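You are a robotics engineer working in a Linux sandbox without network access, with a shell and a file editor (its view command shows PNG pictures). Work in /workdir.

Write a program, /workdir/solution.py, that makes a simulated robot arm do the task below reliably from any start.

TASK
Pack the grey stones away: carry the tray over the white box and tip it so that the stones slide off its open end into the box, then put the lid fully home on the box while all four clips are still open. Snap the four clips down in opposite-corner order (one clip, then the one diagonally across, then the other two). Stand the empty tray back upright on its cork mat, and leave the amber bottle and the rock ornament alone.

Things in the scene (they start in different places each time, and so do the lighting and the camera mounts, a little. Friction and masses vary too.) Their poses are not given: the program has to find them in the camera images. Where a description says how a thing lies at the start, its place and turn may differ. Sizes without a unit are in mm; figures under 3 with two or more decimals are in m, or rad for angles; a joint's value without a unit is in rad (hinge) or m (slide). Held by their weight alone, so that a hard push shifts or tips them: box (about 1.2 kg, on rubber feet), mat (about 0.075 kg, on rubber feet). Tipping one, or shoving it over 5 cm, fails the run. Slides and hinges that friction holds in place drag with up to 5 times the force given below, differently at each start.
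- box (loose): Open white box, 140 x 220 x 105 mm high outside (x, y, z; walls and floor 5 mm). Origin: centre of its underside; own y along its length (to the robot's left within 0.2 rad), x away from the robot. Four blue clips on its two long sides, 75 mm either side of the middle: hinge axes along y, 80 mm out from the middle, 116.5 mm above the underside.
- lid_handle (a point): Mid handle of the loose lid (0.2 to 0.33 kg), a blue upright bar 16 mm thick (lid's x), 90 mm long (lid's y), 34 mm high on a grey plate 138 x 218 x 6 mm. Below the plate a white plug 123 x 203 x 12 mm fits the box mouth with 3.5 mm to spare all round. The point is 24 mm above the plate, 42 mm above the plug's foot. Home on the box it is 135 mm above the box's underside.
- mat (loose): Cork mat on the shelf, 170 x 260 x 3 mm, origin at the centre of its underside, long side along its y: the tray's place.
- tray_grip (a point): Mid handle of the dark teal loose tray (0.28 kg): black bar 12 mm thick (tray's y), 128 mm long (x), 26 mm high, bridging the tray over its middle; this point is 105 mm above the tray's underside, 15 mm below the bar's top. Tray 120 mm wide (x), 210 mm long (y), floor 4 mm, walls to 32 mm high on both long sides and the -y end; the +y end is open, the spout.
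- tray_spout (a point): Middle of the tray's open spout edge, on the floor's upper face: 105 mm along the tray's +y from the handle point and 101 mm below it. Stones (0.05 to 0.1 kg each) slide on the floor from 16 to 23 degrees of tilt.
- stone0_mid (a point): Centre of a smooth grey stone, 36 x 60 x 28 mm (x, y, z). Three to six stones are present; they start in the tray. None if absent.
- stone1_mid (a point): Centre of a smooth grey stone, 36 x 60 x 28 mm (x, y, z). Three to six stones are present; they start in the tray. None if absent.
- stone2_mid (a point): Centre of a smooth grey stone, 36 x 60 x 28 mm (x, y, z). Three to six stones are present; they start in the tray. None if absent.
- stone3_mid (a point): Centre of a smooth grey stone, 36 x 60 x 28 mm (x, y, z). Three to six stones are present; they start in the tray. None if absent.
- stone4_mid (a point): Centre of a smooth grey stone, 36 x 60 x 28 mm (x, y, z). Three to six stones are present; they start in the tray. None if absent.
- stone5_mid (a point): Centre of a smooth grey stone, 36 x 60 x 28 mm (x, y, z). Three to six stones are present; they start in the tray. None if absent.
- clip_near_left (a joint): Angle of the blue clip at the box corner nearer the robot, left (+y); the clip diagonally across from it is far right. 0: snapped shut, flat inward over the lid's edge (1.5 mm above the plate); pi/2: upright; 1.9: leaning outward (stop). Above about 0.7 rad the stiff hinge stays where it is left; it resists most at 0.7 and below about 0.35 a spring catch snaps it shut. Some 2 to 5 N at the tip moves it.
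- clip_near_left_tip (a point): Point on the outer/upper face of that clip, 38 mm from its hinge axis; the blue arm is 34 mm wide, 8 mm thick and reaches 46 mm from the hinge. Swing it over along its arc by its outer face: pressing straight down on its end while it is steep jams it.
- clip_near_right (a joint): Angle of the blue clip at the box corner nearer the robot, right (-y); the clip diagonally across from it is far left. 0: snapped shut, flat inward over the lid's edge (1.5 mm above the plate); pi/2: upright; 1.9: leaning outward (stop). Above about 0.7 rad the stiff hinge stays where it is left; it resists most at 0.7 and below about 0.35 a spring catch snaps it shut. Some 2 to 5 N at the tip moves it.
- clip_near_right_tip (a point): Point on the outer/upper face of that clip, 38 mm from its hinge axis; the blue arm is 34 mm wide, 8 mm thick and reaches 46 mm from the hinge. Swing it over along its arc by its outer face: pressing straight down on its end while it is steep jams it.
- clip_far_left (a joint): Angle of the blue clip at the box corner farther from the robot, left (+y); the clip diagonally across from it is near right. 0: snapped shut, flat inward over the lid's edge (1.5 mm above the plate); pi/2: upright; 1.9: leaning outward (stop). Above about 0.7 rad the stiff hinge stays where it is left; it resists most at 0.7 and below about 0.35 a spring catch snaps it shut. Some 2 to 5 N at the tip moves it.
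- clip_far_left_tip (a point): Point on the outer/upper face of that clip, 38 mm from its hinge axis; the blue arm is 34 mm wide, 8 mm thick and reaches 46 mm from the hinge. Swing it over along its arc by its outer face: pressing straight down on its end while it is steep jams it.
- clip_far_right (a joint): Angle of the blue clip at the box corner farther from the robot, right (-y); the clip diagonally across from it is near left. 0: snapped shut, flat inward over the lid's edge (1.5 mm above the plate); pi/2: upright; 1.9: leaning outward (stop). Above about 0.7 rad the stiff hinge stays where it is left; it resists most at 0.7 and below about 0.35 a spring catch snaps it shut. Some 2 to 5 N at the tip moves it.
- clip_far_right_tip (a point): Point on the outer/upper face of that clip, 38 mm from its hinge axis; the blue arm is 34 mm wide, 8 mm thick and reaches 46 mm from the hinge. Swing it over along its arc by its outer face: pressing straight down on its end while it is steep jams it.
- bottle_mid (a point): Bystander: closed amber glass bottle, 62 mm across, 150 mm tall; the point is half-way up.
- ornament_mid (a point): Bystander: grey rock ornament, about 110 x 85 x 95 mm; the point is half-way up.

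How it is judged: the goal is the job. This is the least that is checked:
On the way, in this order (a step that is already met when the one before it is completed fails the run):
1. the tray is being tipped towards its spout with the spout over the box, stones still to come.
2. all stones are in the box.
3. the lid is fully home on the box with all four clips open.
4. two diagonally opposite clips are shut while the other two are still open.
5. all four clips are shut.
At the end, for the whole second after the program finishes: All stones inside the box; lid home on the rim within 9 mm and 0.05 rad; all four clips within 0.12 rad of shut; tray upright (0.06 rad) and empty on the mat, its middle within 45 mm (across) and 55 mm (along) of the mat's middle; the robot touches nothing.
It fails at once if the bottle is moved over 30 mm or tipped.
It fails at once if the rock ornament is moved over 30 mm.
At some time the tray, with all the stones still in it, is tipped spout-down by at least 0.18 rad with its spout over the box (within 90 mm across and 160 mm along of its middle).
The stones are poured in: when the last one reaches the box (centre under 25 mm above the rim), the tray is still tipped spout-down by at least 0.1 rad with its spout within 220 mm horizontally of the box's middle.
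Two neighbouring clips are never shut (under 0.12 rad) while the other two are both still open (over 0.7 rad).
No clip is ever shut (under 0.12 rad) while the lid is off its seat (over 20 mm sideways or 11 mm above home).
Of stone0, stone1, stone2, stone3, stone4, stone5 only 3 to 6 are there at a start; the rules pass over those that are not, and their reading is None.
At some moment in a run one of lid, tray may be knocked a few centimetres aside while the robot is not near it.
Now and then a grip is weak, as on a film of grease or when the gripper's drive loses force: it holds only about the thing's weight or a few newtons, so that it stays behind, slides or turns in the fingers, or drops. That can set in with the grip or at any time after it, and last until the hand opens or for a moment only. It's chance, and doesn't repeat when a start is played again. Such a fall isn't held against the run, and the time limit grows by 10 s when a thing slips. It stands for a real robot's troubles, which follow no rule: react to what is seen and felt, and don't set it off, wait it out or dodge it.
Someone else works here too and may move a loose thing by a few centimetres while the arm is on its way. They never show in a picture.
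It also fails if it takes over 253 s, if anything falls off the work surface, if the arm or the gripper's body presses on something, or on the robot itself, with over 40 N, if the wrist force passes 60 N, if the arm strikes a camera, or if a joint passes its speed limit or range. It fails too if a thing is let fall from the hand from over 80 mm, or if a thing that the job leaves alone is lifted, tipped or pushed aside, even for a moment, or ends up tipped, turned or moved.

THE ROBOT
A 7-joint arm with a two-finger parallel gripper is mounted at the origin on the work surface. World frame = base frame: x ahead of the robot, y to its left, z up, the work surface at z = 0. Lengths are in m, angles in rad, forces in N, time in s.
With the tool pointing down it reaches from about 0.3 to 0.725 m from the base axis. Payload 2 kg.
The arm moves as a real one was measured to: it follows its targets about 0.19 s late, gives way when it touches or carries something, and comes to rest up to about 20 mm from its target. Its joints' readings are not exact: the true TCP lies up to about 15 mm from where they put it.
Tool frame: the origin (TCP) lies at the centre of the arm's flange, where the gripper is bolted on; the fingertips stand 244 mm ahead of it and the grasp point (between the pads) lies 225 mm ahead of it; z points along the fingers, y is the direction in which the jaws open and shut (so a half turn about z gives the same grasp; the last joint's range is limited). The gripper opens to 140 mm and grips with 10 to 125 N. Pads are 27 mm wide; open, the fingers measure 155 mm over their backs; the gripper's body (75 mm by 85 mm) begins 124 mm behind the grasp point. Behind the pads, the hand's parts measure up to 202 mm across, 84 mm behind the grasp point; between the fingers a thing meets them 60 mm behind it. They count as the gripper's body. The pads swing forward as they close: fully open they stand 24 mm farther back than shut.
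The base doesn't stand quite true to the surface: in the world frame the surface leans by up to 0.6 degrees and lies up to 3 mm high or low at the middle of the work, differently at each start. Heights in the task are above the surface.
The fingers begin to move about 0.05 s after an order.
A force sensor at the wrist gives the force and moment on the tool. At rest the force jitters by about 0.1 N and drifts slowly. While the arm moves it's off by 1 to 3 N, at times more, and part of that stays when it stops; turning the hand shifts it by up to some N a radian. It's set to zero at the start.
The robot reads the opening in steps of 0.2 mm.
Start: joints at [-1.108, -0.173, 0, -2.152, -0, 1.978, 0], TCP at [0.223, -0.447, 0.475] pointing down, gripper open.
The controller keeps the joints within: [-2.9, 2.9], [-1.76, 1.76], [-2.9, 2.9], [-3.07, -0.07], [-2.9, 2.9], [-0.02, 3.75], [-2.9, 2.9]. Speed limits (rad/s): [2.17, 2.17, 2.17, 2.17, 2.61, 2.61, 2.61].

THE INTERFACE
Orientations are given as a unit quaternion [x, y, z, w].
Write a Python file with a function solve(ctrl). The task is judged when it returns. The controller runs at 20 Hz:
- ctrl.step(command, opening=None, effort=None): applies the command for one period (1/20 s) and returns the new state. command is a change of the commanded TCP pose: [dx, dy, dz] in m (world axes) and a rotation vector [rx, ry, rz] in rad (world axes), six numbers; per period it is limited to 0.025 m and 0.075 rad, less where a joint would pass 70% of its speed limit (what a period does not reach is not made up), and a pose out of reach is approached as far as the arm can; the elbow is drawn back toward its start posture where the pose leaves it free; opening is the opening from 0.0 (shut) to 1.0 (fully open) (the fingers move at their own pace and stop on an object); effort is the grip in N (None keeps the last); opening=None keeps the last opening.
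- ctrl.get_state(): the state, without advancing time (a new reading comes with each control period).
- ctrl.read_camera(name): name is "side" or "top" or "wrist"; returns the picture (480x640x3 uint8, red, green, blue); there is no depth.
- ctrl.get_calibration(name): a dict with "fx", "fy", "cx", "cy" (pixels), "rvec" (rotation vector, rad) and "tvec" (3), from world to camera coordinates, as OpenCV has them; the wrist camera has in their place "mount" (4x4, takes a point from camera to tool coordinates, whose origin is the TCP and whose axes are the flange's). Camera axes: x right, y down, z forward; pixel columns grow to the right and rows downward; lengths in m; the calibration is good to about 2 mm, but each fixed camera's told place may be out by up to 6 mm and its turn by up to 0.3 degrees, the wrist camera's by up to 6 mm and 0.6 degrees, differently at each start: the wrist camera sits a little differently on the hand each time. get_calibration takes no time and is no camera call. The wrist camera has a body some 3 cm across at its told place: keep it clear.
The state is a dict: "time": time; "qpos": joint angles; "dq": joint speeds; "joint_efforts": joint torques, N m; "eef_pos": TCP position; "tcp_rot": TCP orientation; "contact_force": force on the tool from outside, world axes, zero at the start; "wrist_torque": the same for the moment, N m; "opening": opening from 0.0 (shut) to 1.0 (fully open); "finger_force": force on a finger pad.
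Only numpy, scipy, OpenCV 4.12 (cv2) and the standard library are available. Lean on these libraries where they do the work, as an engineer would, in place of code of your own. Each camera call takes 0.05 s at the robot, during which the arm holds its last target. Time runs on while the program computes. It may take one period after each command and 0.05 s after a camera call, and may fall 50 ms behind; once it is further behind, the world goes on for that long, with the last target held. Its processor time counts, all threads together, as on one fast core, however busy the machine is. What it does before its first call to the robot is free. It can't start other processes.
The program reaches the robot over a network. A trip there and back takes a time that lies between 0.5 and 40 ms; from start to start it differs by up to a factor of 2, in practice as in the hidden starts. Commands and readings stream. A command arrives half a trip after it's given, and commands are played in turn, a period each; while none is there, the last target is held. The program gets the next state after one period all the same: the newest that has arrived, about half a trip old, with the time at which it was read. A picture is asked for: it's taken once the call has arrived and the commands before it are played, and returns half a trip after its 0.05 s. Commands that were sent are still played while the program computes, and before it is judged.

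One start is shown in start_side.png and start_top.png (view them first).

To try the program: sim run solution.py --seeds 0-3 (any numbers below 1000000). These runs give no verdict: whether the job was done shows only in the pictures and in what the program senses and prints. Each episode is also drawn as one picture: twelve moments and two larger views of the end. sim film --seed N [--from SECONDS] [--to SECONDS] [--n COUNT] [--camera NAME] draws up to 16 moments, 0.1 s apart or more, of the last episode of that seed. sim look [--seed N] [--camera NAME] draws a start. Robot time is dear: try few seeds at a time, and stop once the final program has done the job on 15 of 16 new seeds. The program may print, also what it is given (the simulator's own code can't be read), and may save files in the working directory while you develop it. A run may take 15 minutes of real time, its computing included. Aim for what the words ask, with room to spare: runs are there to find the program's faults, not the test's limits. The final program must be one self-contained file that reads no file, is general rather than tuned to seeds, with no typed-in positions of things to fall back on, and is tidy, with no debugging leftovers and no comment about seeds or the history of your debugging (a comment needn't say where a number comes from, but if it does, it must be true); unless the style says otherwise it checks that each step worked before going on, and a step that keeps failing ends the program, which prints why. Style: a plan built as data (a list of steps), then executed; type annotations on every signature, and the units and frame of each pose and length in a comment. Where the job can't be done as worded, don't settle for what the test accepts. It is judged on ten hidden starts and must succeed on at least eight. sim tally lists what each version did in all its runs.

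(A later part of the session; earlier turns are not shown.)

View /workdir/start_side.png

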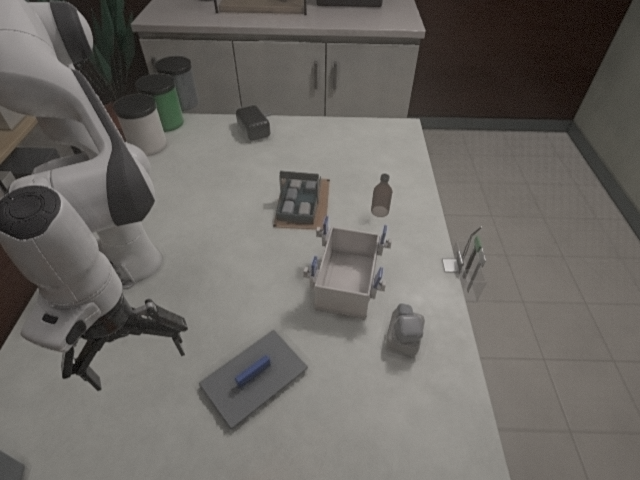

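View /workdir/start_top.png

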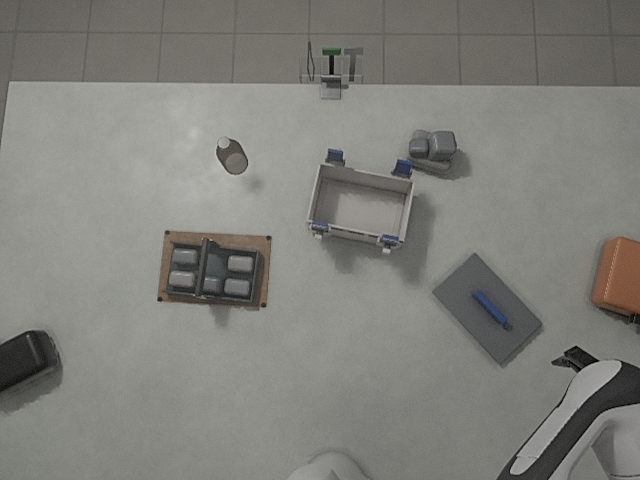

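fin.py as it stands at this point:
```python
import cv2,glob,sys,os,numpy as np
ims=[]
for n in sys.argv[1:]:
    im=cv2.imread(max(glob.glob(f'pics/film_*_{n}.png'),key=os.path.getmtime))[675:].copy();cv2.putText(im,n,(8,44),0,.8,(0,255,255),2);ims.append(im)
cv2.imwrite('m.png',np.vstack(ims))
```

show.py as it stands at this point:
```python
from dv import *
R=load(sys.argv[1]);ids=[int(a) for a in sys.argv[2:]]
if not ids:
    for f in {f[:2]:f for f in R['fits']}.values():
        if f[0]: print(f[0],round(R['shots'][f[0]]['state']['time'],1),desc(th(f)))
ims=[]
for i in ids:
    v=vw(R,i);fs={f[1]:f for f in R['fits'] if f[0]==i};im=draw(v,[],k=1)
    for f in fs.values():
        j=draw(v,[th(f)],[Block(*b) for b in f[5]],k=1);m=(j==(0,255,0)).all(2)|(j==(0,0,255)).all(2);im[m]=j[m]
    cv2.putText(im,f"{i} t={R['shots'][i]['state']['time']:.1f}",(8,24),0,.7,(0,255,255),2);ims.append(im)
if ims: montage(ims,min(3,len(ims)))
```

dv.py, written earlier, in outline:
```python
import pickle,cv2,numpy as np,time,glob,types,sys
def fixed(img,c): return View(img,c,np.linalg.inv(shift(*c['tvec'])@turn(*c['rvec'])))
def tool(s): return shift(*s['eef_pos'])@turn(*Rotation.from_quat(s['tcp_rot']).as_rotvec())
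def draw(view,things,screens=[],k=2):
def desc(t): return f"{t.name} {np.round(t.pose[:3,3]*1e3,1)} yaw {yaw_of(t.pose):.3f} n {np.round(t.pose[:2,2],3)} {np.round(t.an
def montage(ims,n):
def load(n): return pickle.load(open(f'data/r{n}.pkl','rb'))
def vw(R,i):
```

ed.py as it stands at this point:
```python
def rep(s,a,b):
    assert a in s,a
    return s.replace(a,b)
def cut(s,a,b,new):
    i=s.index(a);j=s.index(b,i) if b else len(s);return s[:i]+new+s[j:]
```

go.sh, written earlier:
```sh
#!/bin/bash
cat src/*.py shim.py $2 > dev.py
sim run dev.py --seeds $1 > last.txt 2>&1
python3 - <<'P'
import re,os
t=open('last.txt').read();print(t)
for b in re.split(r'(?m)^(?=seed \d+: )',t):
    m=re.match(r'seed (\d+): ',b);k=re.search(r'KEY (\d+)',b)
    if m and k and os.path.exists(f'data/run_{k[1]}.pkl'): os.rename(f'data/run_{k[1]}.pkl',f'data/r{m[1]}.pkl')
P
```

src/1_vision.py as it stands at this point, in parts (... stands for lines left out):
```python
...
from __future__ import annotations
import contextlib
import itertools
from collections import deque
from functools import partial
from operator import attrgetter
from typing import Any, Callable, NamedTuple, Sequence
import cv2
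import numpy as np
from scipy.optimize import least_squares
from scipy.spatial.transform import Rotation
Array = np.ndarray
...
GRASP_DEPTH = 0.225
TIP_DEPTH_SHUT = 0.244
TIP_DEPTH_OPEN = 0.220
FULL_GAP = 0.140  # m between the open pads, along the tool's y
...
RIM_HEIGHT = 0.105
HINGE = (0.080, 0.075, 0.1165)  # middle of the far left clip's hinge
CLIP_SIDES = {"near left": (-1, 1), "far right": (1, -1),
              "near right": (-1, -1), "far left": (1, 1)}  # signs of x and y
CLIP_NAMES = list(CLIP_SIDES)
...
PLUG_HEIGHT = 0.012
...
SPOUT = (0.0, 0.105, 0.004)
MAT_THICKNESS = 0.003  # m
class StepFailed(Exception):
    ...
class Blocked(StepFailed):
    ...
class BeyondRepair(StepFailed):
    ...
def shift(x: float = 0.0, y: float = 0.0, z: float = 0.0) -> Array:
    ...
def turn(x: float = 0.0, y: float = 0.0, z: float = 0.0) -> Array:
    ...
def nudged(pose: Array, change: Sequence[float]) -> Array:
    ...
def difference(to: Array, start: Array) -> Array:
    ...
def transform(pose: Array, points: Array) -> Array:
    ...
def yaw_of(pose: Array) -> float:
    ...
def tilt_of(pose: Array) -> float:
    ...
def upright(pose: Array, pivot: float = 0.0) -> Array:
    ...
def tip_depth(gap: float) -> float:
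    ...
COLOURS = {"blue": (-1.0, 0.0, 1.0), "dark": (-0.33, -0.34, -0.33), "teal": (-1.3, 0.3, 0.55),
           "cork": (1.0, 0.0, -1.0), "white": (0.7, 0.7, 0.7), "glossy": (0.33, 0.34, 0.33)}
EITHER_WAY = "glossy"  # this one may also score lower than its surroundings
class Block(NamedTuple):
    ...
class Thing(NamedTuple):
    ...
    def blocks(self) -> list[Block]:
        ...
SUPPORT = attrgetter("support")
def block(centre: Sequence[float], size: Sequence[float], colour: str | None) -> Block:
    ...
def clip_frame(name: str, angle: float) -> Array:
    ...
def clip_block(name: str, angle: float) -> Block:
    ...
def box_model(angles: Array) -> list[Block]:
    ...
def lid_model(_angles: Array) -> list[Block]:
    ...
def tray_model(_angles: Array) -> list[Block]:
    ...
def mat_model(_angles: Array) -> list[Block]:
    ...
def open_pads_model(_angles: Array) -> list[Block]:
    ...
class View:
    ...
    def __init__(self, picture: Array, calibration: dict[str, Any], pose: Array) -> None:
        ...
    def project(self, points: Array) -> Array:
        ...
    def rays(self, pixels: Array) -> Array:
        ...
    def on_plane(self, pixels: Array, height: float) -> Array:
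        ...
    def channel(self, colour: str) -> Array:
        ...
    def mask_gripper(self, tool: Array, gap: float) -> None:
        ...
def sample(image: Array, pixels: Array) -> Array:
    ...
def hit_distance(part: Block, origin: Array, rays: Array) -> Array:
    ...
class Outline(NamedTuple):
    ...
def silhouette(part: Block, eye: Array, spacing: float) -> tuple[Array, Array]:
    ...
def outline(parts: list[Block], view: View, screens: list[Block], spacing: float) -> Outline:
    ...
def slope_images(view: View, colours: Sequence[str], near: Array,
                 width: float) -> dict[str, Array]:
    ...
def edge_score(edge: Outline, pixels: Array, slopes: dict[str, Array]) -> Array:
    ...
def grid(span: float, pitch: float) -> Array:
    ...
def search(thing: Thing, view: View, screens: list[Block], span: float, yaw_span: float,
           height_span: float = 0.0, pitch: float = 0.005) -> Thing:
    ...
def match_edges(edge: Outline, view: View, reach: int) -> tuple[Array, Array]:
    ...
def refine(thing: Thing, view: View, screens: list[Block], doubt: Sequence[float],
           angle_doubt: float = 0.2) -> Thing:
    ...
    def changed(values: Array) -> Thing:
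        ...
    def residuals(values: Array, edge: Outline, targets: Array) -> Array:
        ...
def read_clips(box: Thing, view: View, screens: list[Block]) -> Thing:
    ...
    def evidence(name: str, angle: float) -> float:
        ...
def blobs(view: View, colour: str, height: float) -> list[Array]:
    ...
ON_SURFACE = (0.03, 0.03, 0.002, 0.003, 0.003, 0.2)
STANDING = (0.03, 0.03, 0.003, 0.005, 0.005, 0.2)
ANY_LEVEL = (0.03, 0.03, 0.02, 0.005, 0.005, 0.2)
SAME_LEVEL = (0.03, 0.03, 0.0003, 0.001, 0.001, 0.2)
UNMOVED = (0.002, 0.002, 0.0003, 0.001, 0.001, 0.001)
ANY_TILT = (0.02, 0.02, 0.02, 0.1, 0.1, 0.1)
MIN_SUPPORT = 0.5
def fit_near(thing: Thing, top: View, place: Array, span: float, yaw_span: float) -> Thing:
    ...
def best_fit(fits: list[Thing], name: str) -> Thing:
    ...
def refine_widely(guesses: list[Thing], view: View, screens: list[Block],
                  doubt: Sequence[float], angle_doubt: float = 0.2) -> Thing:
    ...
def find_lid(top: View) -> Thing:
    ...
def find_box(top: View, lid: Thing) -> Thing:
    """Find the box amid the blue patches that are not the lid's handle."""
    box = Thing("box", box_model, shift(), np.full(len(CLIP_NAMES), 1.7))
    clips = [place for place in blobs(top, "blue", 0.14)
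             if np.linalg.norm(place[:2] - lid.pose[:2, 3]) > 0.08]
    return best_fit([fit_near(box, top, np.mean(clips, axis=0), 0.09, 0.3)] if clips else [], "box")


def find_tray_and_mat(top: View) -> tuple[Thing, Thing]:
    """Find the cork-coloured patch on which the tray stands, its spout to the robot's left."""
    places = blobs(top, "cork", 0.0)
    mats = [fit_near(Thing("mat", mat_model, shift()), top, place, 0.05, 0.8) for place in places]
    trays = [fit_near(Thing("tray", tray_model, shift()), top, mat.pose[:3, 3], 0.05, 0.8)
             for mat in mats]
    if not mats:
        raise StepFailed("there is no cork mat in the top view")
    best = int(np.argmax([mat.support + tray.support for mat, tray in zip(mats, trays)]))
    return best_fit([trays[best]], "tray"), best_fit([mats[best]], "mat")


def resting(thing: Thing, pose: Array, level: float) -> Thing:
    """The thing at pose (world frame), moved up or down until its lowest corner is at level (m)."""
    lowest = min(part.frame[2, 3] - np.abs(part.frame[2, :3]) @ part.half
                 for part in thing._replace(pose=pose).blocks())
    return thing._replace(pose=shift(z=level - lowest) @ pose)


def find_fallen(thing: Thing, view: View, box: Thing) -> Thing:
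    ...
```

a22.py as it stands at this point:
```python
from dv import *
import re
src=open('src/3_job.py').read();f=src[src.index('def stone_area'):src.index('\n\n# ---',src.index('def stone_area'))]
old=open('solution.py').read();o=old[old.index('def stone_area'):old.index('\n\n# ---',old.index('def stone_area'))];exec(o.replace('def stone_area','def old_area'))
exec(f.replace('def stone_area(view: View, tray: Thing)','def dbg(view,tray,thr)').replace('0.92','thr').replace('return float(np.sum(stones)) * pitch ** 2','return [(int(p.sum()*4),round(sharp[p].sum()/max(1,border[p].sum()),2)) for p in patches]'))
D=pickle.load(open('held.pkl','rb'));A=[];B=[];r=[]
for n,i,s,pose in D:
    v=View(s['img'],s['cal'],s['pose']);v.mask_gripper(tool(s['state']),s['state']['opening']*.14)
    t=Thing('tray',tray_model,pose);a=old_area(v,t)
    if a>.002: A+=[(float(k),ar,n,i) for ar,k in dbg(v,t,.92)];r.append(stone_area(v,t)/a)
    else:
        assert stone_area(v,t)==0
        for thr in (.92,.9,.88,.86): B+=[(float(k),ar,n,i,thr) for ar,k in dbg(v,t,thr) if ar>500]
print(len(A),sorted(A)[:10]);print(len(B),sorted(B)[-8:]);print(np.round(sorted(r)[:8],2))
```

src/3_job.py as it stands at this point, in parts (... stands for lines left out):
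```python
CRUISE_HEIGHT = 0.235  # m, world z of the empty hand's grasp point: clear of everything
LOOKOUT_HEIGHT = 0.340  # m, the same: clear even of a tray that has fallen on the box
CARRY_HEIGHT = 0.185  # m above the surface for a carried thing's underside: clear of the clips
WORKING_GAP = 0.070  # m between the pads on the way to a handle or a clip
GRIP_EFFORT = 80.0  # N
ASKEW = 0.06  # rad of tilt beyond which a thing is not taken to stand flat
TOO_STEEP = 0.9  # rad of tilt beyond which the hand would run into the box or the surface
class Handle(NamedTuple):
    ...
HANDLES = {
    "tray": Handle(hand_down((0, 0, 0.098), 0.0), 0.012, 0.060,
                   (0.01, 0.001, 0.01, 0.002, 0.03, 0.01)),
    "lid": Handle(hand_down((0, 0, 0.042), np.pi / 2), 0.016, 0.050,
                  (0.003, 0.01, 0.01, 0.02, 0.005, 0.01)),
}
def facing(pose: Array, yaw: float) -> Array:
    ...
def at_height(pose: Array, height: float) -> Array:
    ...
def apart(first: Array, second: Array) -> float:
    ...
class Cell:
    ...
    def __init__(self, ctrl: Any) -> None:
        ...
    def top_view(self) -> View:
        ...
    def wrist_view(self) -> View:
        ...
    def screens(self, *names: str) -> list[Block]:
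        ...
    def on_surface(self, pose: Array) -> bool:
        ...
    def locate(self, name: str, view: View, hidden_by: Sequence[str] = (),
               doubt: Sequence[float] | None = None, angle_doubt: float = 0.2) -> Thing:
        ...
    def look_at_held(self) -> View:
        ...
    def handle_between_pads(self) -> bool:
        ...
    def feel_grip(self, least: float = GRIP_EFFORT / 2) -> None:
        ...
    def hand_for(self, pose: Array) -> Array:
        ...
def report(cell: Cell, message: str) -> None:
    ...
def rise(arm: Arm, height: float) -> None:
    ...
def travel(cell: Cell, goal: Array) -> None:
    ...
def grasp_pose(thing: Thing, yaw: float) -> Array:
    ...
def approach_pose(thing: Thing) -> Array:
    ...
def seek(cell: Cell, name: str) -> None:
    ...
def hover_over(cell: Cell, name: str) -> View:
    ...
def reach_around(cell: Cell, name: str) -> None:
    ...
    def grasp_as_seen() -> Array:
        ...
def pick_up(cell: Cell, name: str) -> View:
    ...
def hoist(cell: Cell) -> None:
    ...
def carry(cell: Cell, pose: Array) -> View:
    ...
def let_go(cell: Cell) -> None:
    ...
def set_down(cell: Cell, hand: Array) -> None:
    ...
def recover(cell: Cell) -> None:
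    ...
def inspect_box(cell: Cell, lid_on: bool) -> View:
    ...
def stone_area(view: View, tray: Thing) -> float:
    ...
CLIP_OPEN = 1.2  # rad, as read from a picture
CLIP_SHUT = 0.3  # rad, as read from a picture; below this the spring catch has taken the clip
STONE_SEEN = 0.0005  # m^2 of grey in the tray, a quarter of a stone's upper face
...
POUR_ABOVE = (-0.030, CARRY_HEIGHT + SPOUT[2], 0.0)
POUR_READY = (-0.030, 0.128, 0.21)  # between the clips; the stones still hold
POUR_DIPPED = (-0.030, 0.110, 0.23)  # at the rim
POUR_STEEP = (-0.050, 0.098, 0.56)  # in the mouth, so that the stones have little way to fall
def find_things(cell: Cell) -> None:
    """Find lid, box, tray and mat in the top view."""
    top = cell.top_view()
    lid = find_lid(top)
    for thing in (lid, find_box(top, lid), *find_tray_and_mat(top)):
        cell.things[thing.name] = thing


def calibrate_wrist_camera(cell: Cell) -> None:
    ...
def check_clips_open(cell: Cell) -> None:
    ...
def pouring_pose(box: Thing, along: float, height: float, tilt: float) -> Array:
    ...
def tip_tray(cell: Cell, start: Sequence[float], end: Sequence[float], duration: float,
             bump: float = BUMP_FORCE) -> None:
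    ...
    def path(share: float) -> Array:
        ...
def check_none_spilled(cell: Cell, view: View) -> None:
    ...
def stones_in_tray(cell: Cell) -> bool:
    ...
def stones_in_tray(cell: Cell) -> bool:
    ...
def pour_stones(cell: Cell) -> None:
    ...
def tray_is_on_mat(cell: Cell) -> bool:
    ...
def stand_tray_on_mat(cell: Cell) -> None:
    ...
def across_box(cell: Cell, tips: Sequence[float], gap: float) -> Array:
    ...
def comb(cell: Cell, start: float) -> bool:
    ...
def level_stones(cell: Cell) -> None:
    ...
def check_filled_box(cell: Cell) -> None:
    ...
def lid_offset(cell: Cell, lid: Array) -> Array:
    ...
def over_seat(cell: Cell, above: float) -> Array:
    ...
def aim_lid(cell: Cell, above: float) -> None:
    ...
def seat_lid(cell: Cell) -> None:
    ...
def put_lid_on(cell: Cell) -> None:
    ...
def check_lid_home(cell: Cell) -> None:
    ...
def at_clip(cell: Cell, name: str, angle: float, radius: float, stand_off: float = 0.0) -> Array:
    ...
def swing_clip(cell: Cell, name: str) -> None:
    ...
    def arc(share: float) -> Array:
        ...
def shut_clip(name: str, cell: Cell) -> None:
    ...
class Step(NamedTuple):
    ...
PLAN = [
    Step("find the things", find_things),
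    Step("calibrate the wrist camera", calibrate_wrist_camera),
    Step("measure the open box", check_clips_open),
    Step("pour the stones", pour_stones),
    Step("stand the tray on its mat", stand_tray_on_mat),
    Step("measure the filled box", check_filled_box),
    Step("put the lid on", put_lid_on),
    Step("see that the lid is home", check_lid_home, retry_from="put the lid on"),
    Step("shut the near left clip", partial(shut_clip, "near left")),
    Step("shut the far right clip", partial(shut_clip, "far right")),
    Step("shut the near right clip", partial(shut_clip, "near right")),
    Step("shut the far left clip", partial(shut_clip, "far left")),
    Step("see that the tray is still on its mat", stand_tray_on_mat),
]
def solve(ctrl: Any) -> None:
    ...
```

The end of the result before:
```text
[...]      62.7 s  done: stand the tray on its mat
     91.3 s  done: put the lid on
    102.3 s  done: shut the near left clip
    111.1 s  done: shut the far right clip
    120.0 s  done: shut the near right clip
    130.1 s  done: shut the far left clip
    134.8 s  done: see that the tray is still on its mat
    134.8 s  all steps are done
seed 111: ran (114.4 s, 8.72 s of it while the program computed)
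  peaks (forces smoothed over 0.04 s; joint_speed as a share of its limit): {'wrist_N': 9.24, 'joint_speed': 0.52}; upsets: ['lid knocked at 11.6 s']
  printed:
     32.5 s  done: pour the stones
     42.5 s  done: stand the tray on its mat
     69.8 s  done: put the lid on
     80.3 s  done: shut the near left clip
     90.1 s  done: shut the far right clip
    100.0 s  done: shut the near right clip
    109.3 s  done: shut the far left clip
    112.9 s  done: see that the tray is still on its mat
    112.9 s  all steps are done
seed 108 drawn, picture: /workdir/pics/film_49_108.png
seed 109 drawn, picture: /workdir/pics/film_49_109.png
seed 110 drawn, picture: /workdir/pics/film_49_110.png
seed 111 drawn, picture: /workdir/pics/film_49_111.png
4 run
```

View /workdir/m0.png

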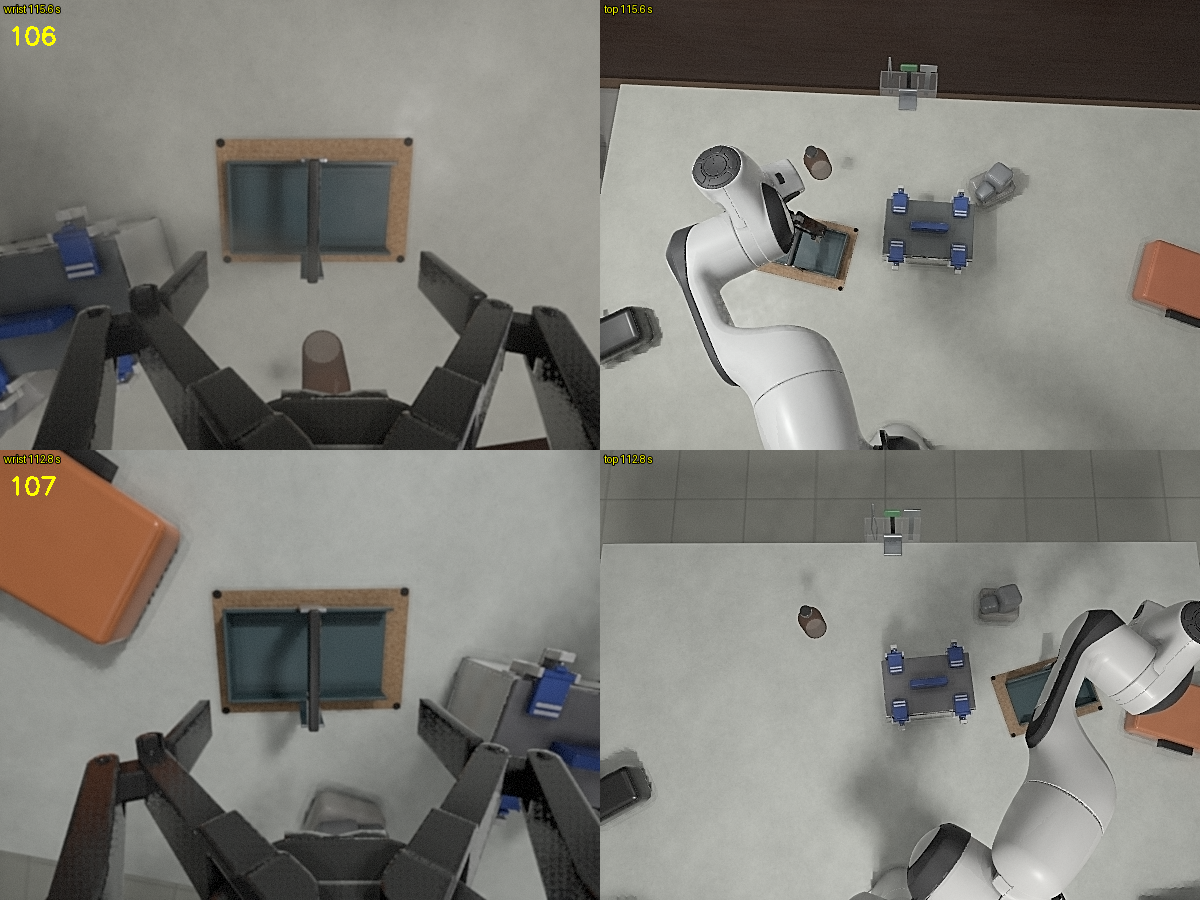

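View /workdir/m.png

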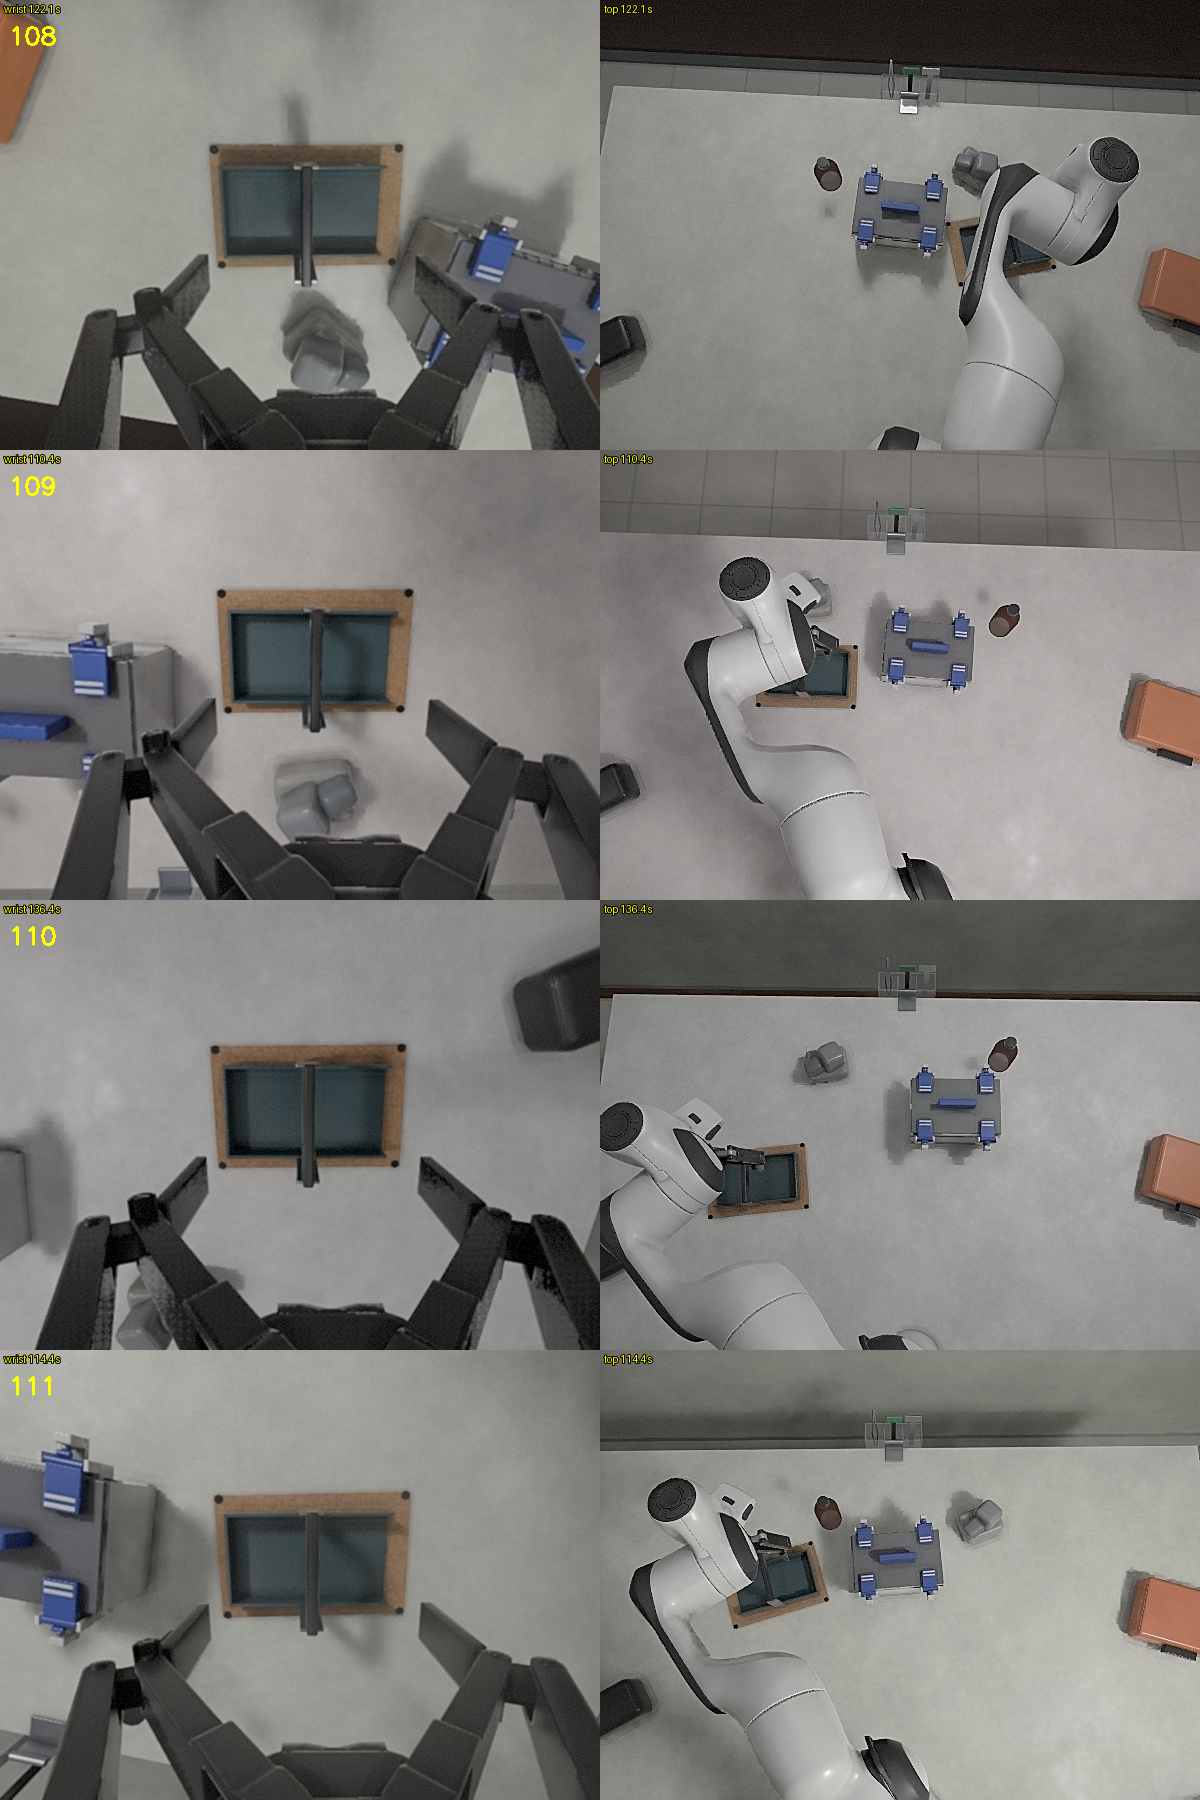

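```bash
cd /workdir && sim run solution.py --seeds 112-115 | grep -v "done: \(find\|calib\|measure\|see that the lid\)"; python3 fin.py 112 113 114 115
```

View /workdir/m.png

```text
seed 112: ran (113.8 s, 7.77 s of it while the program computed)
  peaks (forces smoothed over 0.04 s; joint_speed as a share of its limit): {'wrist_N': 10.35, 'joint_speed': 0.35}; upsets: ['lid knocked at 48.4 s']
  printed:
     31.9 s  done: pour the stones
     41.4 s  done: stand the tray on its mat
     68.5 s  done: put the lid on
     79.8 s  done: shut the near left clip
     89.4 s  done: shut the far right clip
     98.0 s  done: shut the near right clip
    108.2 s  done: shut the far left clip
    112.3 s  done: see that the tray is still on its mat
    112.3 s  all steps are done
seed 113: ran (114.61 s, 8.37 s of it while the program computed)
  peaks (forces smoothed over 0.04 s; joint_speed as a share of its limit): {'wrist_N': 8.95, 'joint_speed': 0.53}
  printed:
     32.0 s  done: pour the stones
     41.3 s  done: stand the tray on its mat
     68.0 s  done: put the lid on
     78.3 s  done: shut the near left clip
     88.3 s  done: shut the far right clip
     98.2 s  done: shut the near right clip
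    108.4 s  done: shut the far left clip
    113.1 s  done: see that the tray is still on its mat
    113.1 s  all steps are done
seed 114: ran (135.4 s, 9.12 s of it while the program computed)
  peaks (forces smoothed over 0.04 s; joint_speed as a share of its limit): {'wrist_N': 13.64, 'joint_speed': 0.34}; upsets: ['lid knocked at 8.0 s']
  printed:
     32.1 s  done: pour the stones
     41.4 s  done: stand the tray on its mat
     67.9 s  done: put the lid on
     69.3 s  failed to see that the lid is home: the lid is not home
     88.3 s  done: put the lid on
     99.6 s  done: shut the near left clip
    109.8 s  done: shut the far right clip
    118.3 s  done: shut the near right clip
    129.7 s  done: shut the far left clip
    133.9 s  done: see that the tray is still on its mat
    133.9 s  all steps are done
seed 115: ran (111.4 s, 8.6 s of it while the program computed)
  peaks (forces smoothed over 0.04 s; joint_speed as a share of its limit): {'wrist_N': 9.13, 'joint_speed': 0.53}; upsets: ['lid knocked at 30.7 s']
  printed:
      0.0 s  failed to find the things: the mat cannot be made out in the pictures
     32.9 s  done: pour the stones
     42.0 s  done: stand the tray on its mat
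     67.2 s  done: put the lid on
     78.1 s  done: shut the near left clip
     88.1 s  done: shut the far right clip
     96.8 s  done: shut the near right clip
    106.5 s  done: shut the far left clip
    109.9 s  done: see that the tray is still on its mat
    109.9 s  all steps are done
seed 112 drawn, picture: /workdir/pics/film_53_112.png
seed 113 drawn, picture: /workdir/pics/film_53_113.png
seed 114 drawn, picture: /workdir/pics/film_53_114.png
seed 115 drawn, picture: /workdir/pics/film_53_115.png
4 run
```

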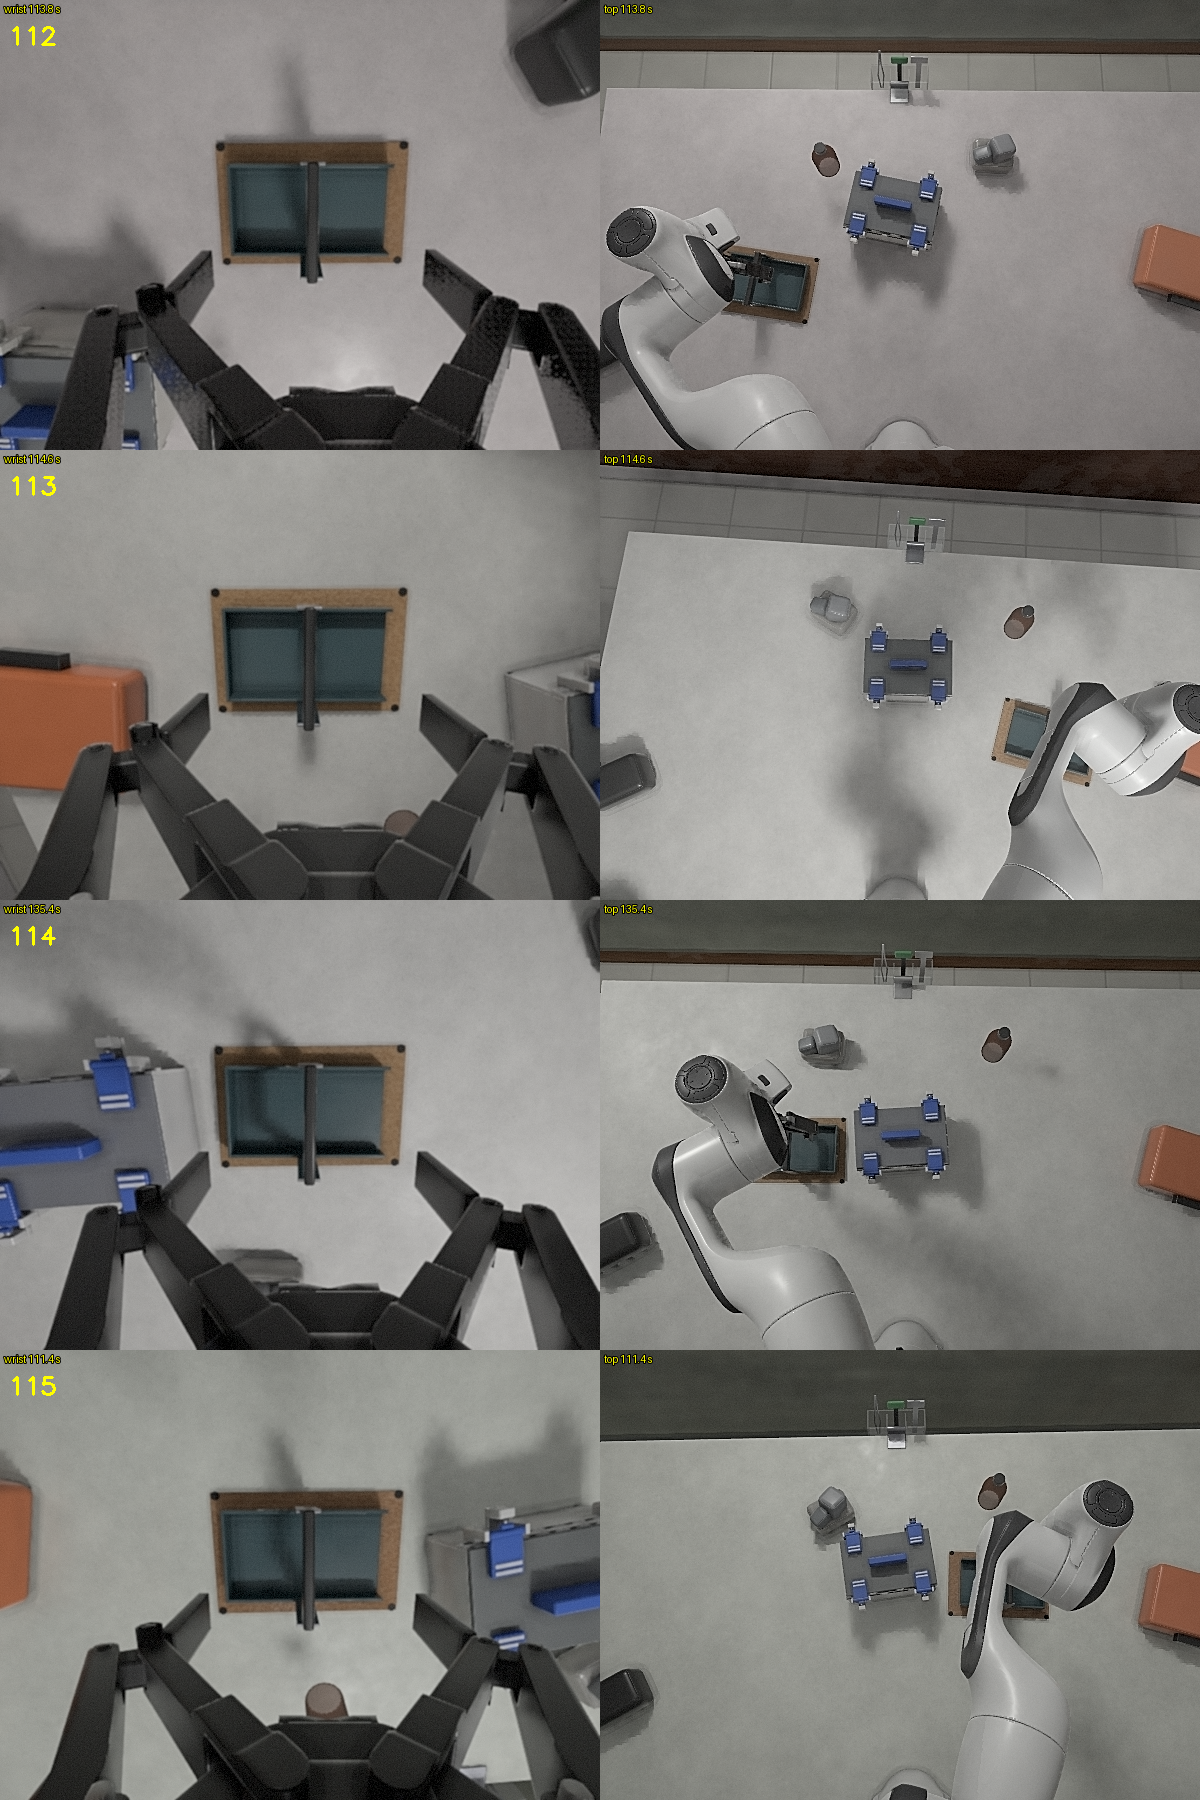

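```bash
cd /workdir && cat a2.py; ls *.py; python3 -c "
import pickle;d=pickle.load(open('data/s0.pkl','rb'));print({k:(list(v) if isinstance(v,dict) else type(v)) for k,v in d.items()})"; echo "PLAN[:]=PLAN[:1]" > first.py; ./go.sh 115 first.py; python3 show.py 115 0; sim film --seed 114 --from 63 --to 70.5 --n 16 --camera wrist
```

View /workdir/m.png

```text
from dv import *
for i in range(14):
    d=pickle.load(open(f'data/s{i}.pkl','rb'));t=time.process_time()
    top=fixed(d['img']['top'],d['cal']['top']);l=find_lid(top);T=[l,find_box(top,l),*find_tray_and_mat(top)]
    print(i,round(time.process_time()-t,2),[(x.name,np.round(x.pose[:2,3]*1e3).tolist(),round(yaw_of(x.pose),2),round(x.support,2)) for x in T])
a1.py
a10.py
a11.py
a2.py
a20.py
a21.py
a22.py
a3.py
a4.py
a5.py
a6.py
a7.py
a8.py
a9.py
dev.py
drop.py
drop_now.py
dv.py
ed.py
ends.py
fin.py
mk.py
pouronly.py
probe0.py
probe1.py
shim.py
show.py
slow.py
solution.py
tr.py
{'cal': ['side', 'top', 'wrist'], 'state': ['time', 'qpos', 'dq', 'joint_efforts', 'eef_pos', 'tcp_rot', 'contact_force', 'wrist_torque', 'finger_force', 'opening'], 'img': ['side', 'top', 'wrist'], 'img2': ['top']}
seed 115: ran (5.7 s, 3.33 s of it while the program computed)
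  peaks (forces smoothed over 0.04 s; joint_speed as a share of its limit): {'wrist_N': 0.33, 'joint_speed': 0.0}
  printed:
      0.0 s  failed to find the things: the mat cannot be made out in the pictures
      2.5 s  done: find the things
      2.5 s  all steps are done
    KEY 284387
seed 115 drawn, picture: /workdir/pics/film_54_115.png
1 run

picture: /workdir/pics/part_9_114.png
```

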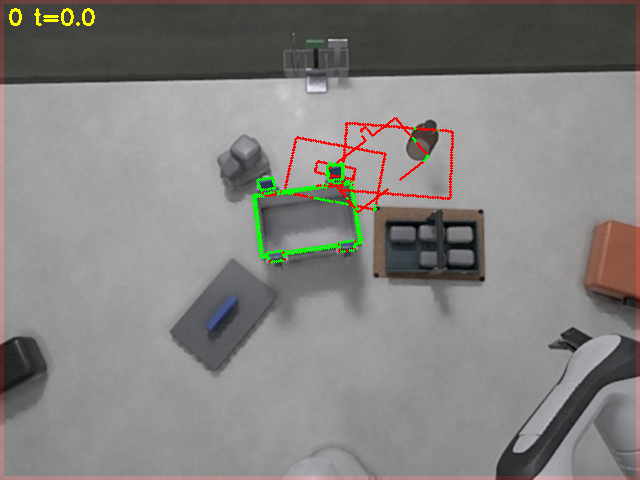

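```bash
cd /workdir && python3 - <<'P'
from dv import *
R=load(115);ims=[]
for i in (0,1):
    v=vw(R,i);print(blobs(v,'cork',0))
    for f in R['fits']:
        if f[0]==i and f[1] in('mat','tray'): print(desc(th(f)))
    m=(cv2.GaussianBlur(v.channel('cork'),(0,0),1.)>20).astype(np.uint8)*255
    ims+=[R['shots'][i]['img'][...,::-1].copy(),cv2.cvtColor(m,cv2.COLOR_GRAY2BGR)]
montage(ims,2)
P
```

View /workdir/m.png

View /workdir/pics/part_9_114.png

```text
[array([ 0.4779, -0.669 ,  0.    ]), array([ 0.5186, -0.3198,  0.    ]), array([ 0.5516, -0.1464,  0.    ]), array([ 0.7845, -0.2366, -0.    ])]
mat [ 469.7 -719.4   -0. ] yaw -0.213 n [-0. -0.] [] s=0.39
mat [ 519.5 -278.7   -0.8] yaw -0.053 n [0. 0.] [] s=0.47
mat [ 524.  -194.5   -0.8] yaw -0.052 n [ 0. -0.] [] s=0.50
mat [ 726.9 -172.6   -0. ] yaw -0.102 n [ 0. -0.] [] s=0.06
tray [ 428.4 -720.3   -0. ] yaw 0.861 n [0. 0.] [] s=0.25
tray [ 509.2 -238.7    0.9] yaw -0.035 n [0.001 0.001] [] s=0.90
tray [ 517.  -239.3   -0.1] yaw -0.036 n [-0.  0.] [] s=0.73
tray [ 711.5 -120.2   -0.1] yaw 0.649 n [-0. -0.] [] s=0.21
[array([ 0.4779, -0.669 ,  0.    ]), array([ 0.5186, -0.3198,  0.    ]), array([ 0.5516, -0.1464,  0.    ]), array([ 0.7844, -0.2367,  0.    ])]
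mat [ 475.2 -694.5   -0.1] yaw -0.215 n [ 0. -0.] [] s=0.36
mat [ 519.5 -279.9   -0.8] yaw -0.052 n [0. 0.] [] s=0.48
mat [ 524.  -194.1   -0.9] yaw -0.052 n [ 0. -0.] [] s=0.50
mat [ 739.5 -186.6    0. ] yaw -0.321 n [-0. -0.] [] s=0.05
tray [ 420.8 -708.2    0. ] yaw -0.265 n [ 0. -0.] [] s=0.24
tray [ 509.3 -238.7    0.8] yaw -0.036 n [0.001 0.001] [] s=0.92
tray [ 509.4 -238.7    0.8] yaw -0.036 n [0.001 0.001] [] s=0.92
tray [ 719.7 -147.1    0. ] yaw 0.825 n [0. 0.] [] s=0.24
```

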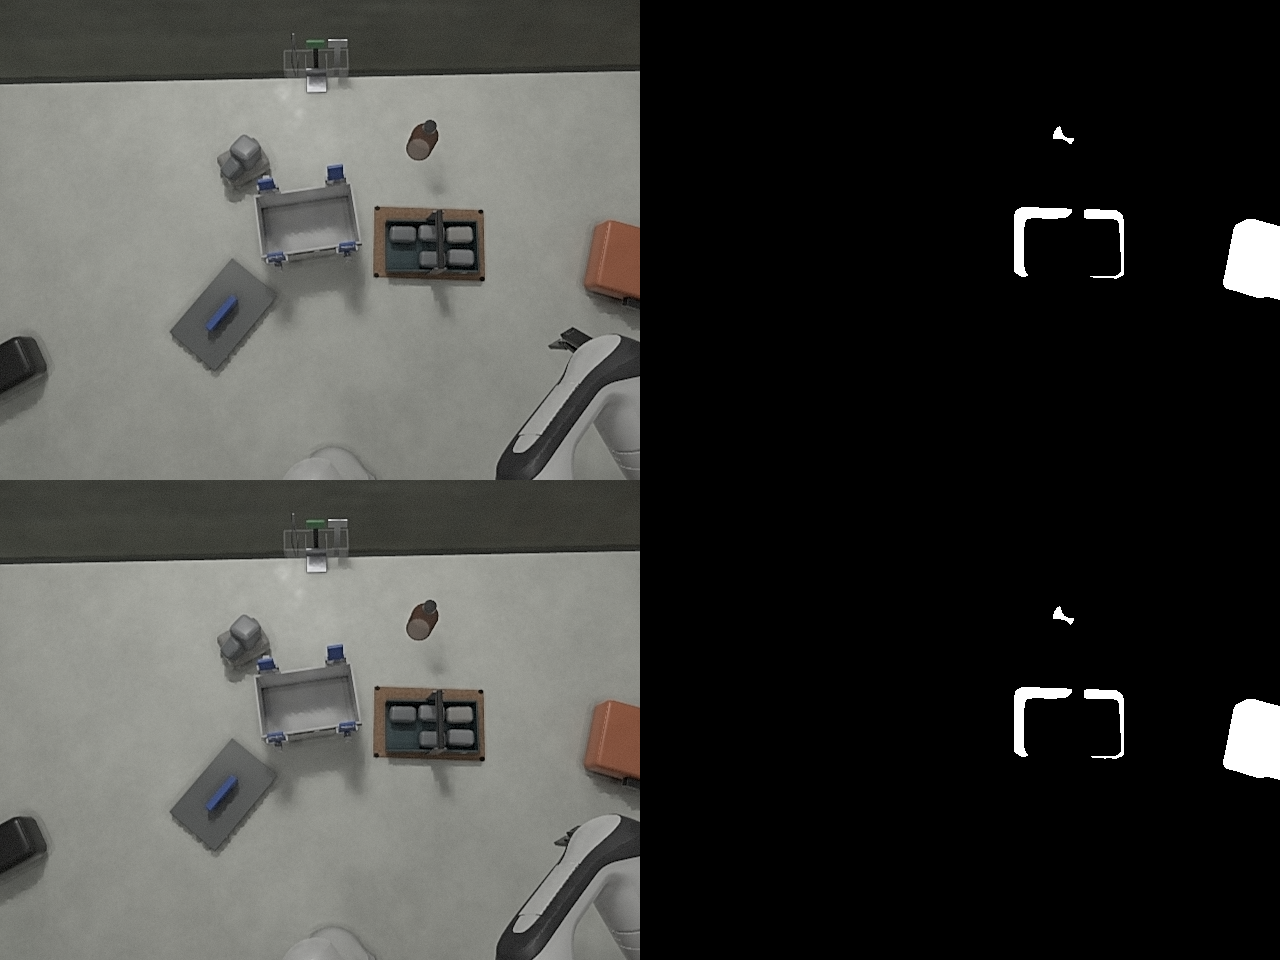

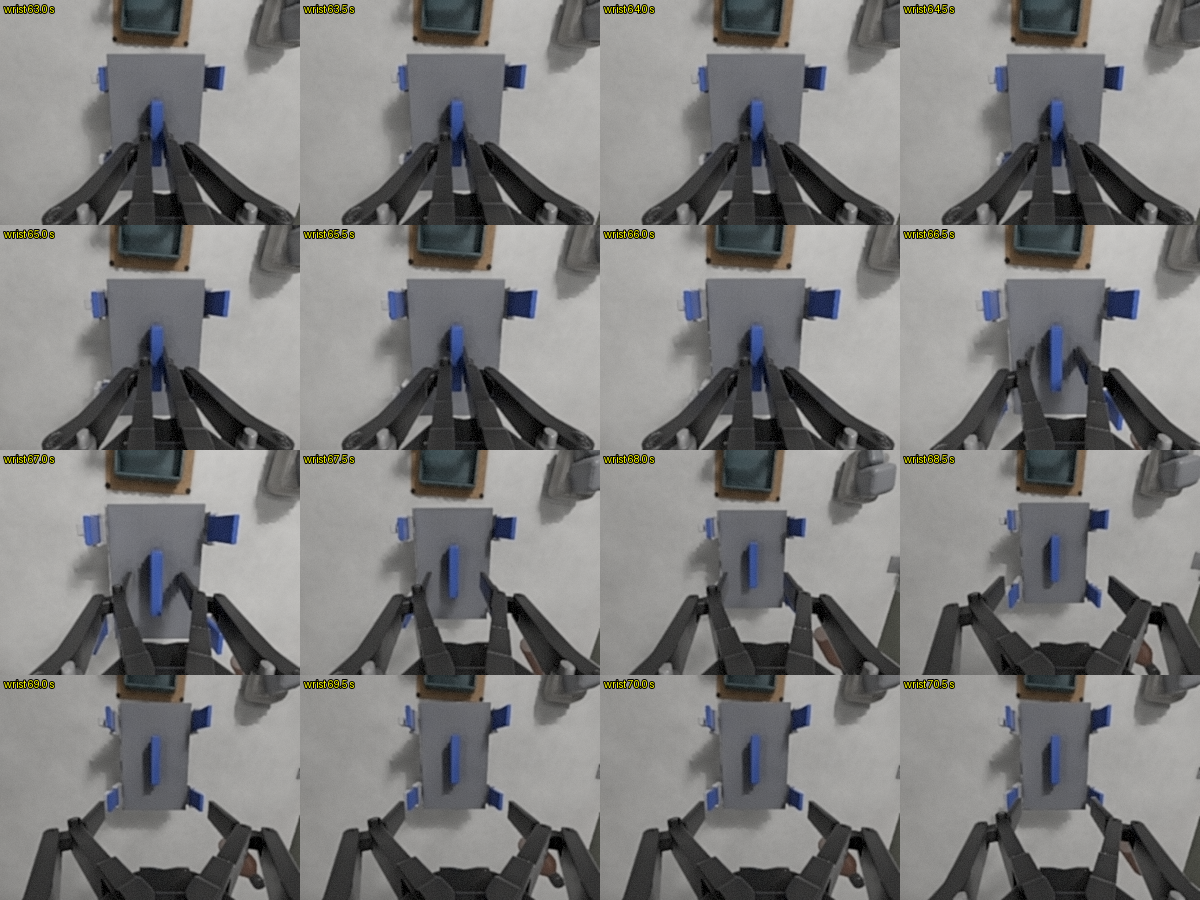

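```bash
cd /workdir && python3 - <<'P'
from ed import *
p='src/1_vision.py';s=open(p).read()
s=cut(s,"def find_tray_and_mat(","def resting(",'''def find_tray(top: View) -> Thing:
    """Find the tray, its spout to the robot's left, by the strips of cork that show around it."""
    tray = Thing("tray", tray_model, shift())
    return best_fit([fit_near(tray, top, place, 0.15, 0.8)
                     for place in blobs(top, "cork", 0.0)], "tray")


def find_mat(top: View, tray: Thing) -> Thing:
    """Find the mat under the tray."""
    mat = Thing("mat", mat_model, shift())
    return best_fit([fit_near(mat, top, tray.pose[:3, 3], 0.06, 0.8)], "mat")


''')
open(p,'w').write(s)
p='src/3_job.py';s=open(p).read()
s=rep(s,"""    lid = find_lid(top)
    for thing in (lid, find_box(top, lid), *find_tray_and_mat(top)):""","""    lid, tray = find_lid(top), find_tray(top)
    for thing in (lid, find_box(top, lid), tray, find_mat(top, tray)):""")
open(p,'w').write(s)
P
mkdir -p tops; cat > snap.py <<'P'
import pickle
def solve(ctrl):
    c=ctrl.get_calibration('top');pickle.dump((ctrl.read_camera('top'),c),open('tops/%d.pkl'%(abs(c['tvec'][0])*1e7),'wb'))
P
sim run snap.py --seeds 200-219 | tail -1; ls tops | wc -l
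cat > lidchk.py <<'P'
PLAN[:]=PLAN[:7]+[PLAN[7]._replace(tries=1)]
_lo=lid_offset
def lid_offset(c,l):
    o=_lo(c,l); print('off',np.round(o[:3,3]*1e3,1),np.round(o[:2,2],3)); return o
P
./go.sh 114 lidchk.py; python3 show.py 114 | tail -12
```

```text
20 run
20
seed 114: ran (84.35 s, 6.84 s of it while the program computed)
  peaks (forces smoothed over 0.04 s; joint_speed as a share of its limit): {'wrist_N': 10.87, 'joint_speed': 0.35}; upsets: ['lid knocked at 8.0 s']
  printed:
      0.0 s  done: find the things
      8.4 s  done: calibrate the wrist camera
      9.9 s  done: measure the open box
     33.8 s  done: pour the stones
     43.0 s  done: stand the tray on its mat
     46.4 s  done: measure the filled box
     55.7 s  failed to put the lid on: the grip on the lid has given way (17 N, pads 16 mm apart)
    off [ 2.3  0.5 -2.8] [-0.01  -0.001]
     80.3 s  done: put the lid on
    off [1.1 1.1 5.4] [ 0.015 -0.027]
     81.7 s  failed to see that the lid is home: the lid is not home
     83.0 s  GIVING UP, could not see that the lid is home: the lid is not home
    KEY 69345
seed 114 drawn, picture: /workdir/pics/film_75_114.png
1 run

14 52.2 lid [ 549.  -442.5    6.6] yaw 0.416 n [-0.001  0.001] [] s=0.81
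15 54.8 lid [ 549.9 -441.4    7. ] yaw 0.417 n [-0.001  0.001] [] s=0.83
16 60.2 lid [ 546.  -445.8    6.1] yaw 0.413 n [-0.     0.002] [] s=0.87
17 62.2 lid [ 547.9 -443.1    6.2] yaw 0.418 n [-0.001 -0.001] [] s=0.81
18 65.0 lid [ 548.5 -442.5    6.5] yaw 0.420 n [-0.001 -0.   ] [] s=0.84
19 67.2 lid [ 548.6 -443.2   36.1] yaw 0.421 n [ 0.    -0.002] [] s=0.88
20 72.8 lid [516.9  13.2 162.1] yaw 0.058 n [-0.001  0.009] [] s=0.90
20 72.8 box [517.5  11.9   5.7] yaw 0.061 n [-0.003  0.012] [1.48 1.74 1.66 1.8 ] s=0.96
21 75.6 lid [516.8  13.5 139.2] yaw 0.060 n [-0.005  0.021] [] s=0.90
21 75.6 box [517.7  12.8   5.7] yaw 0.062 n [-0.003  0.012] [1.49 1.74 1.66 1.8 ] s=0.93
22 81.7 lid [518.9  13.1 104.1] yaw 0.067 n [ 0.013 -0.013] [] s=0.81
22 81.7 box [518.1  10.7   5.7] yaw 0.060 n [-0.003  0.012] [1.49 1.74 1.66 1.79] s=0.89
```

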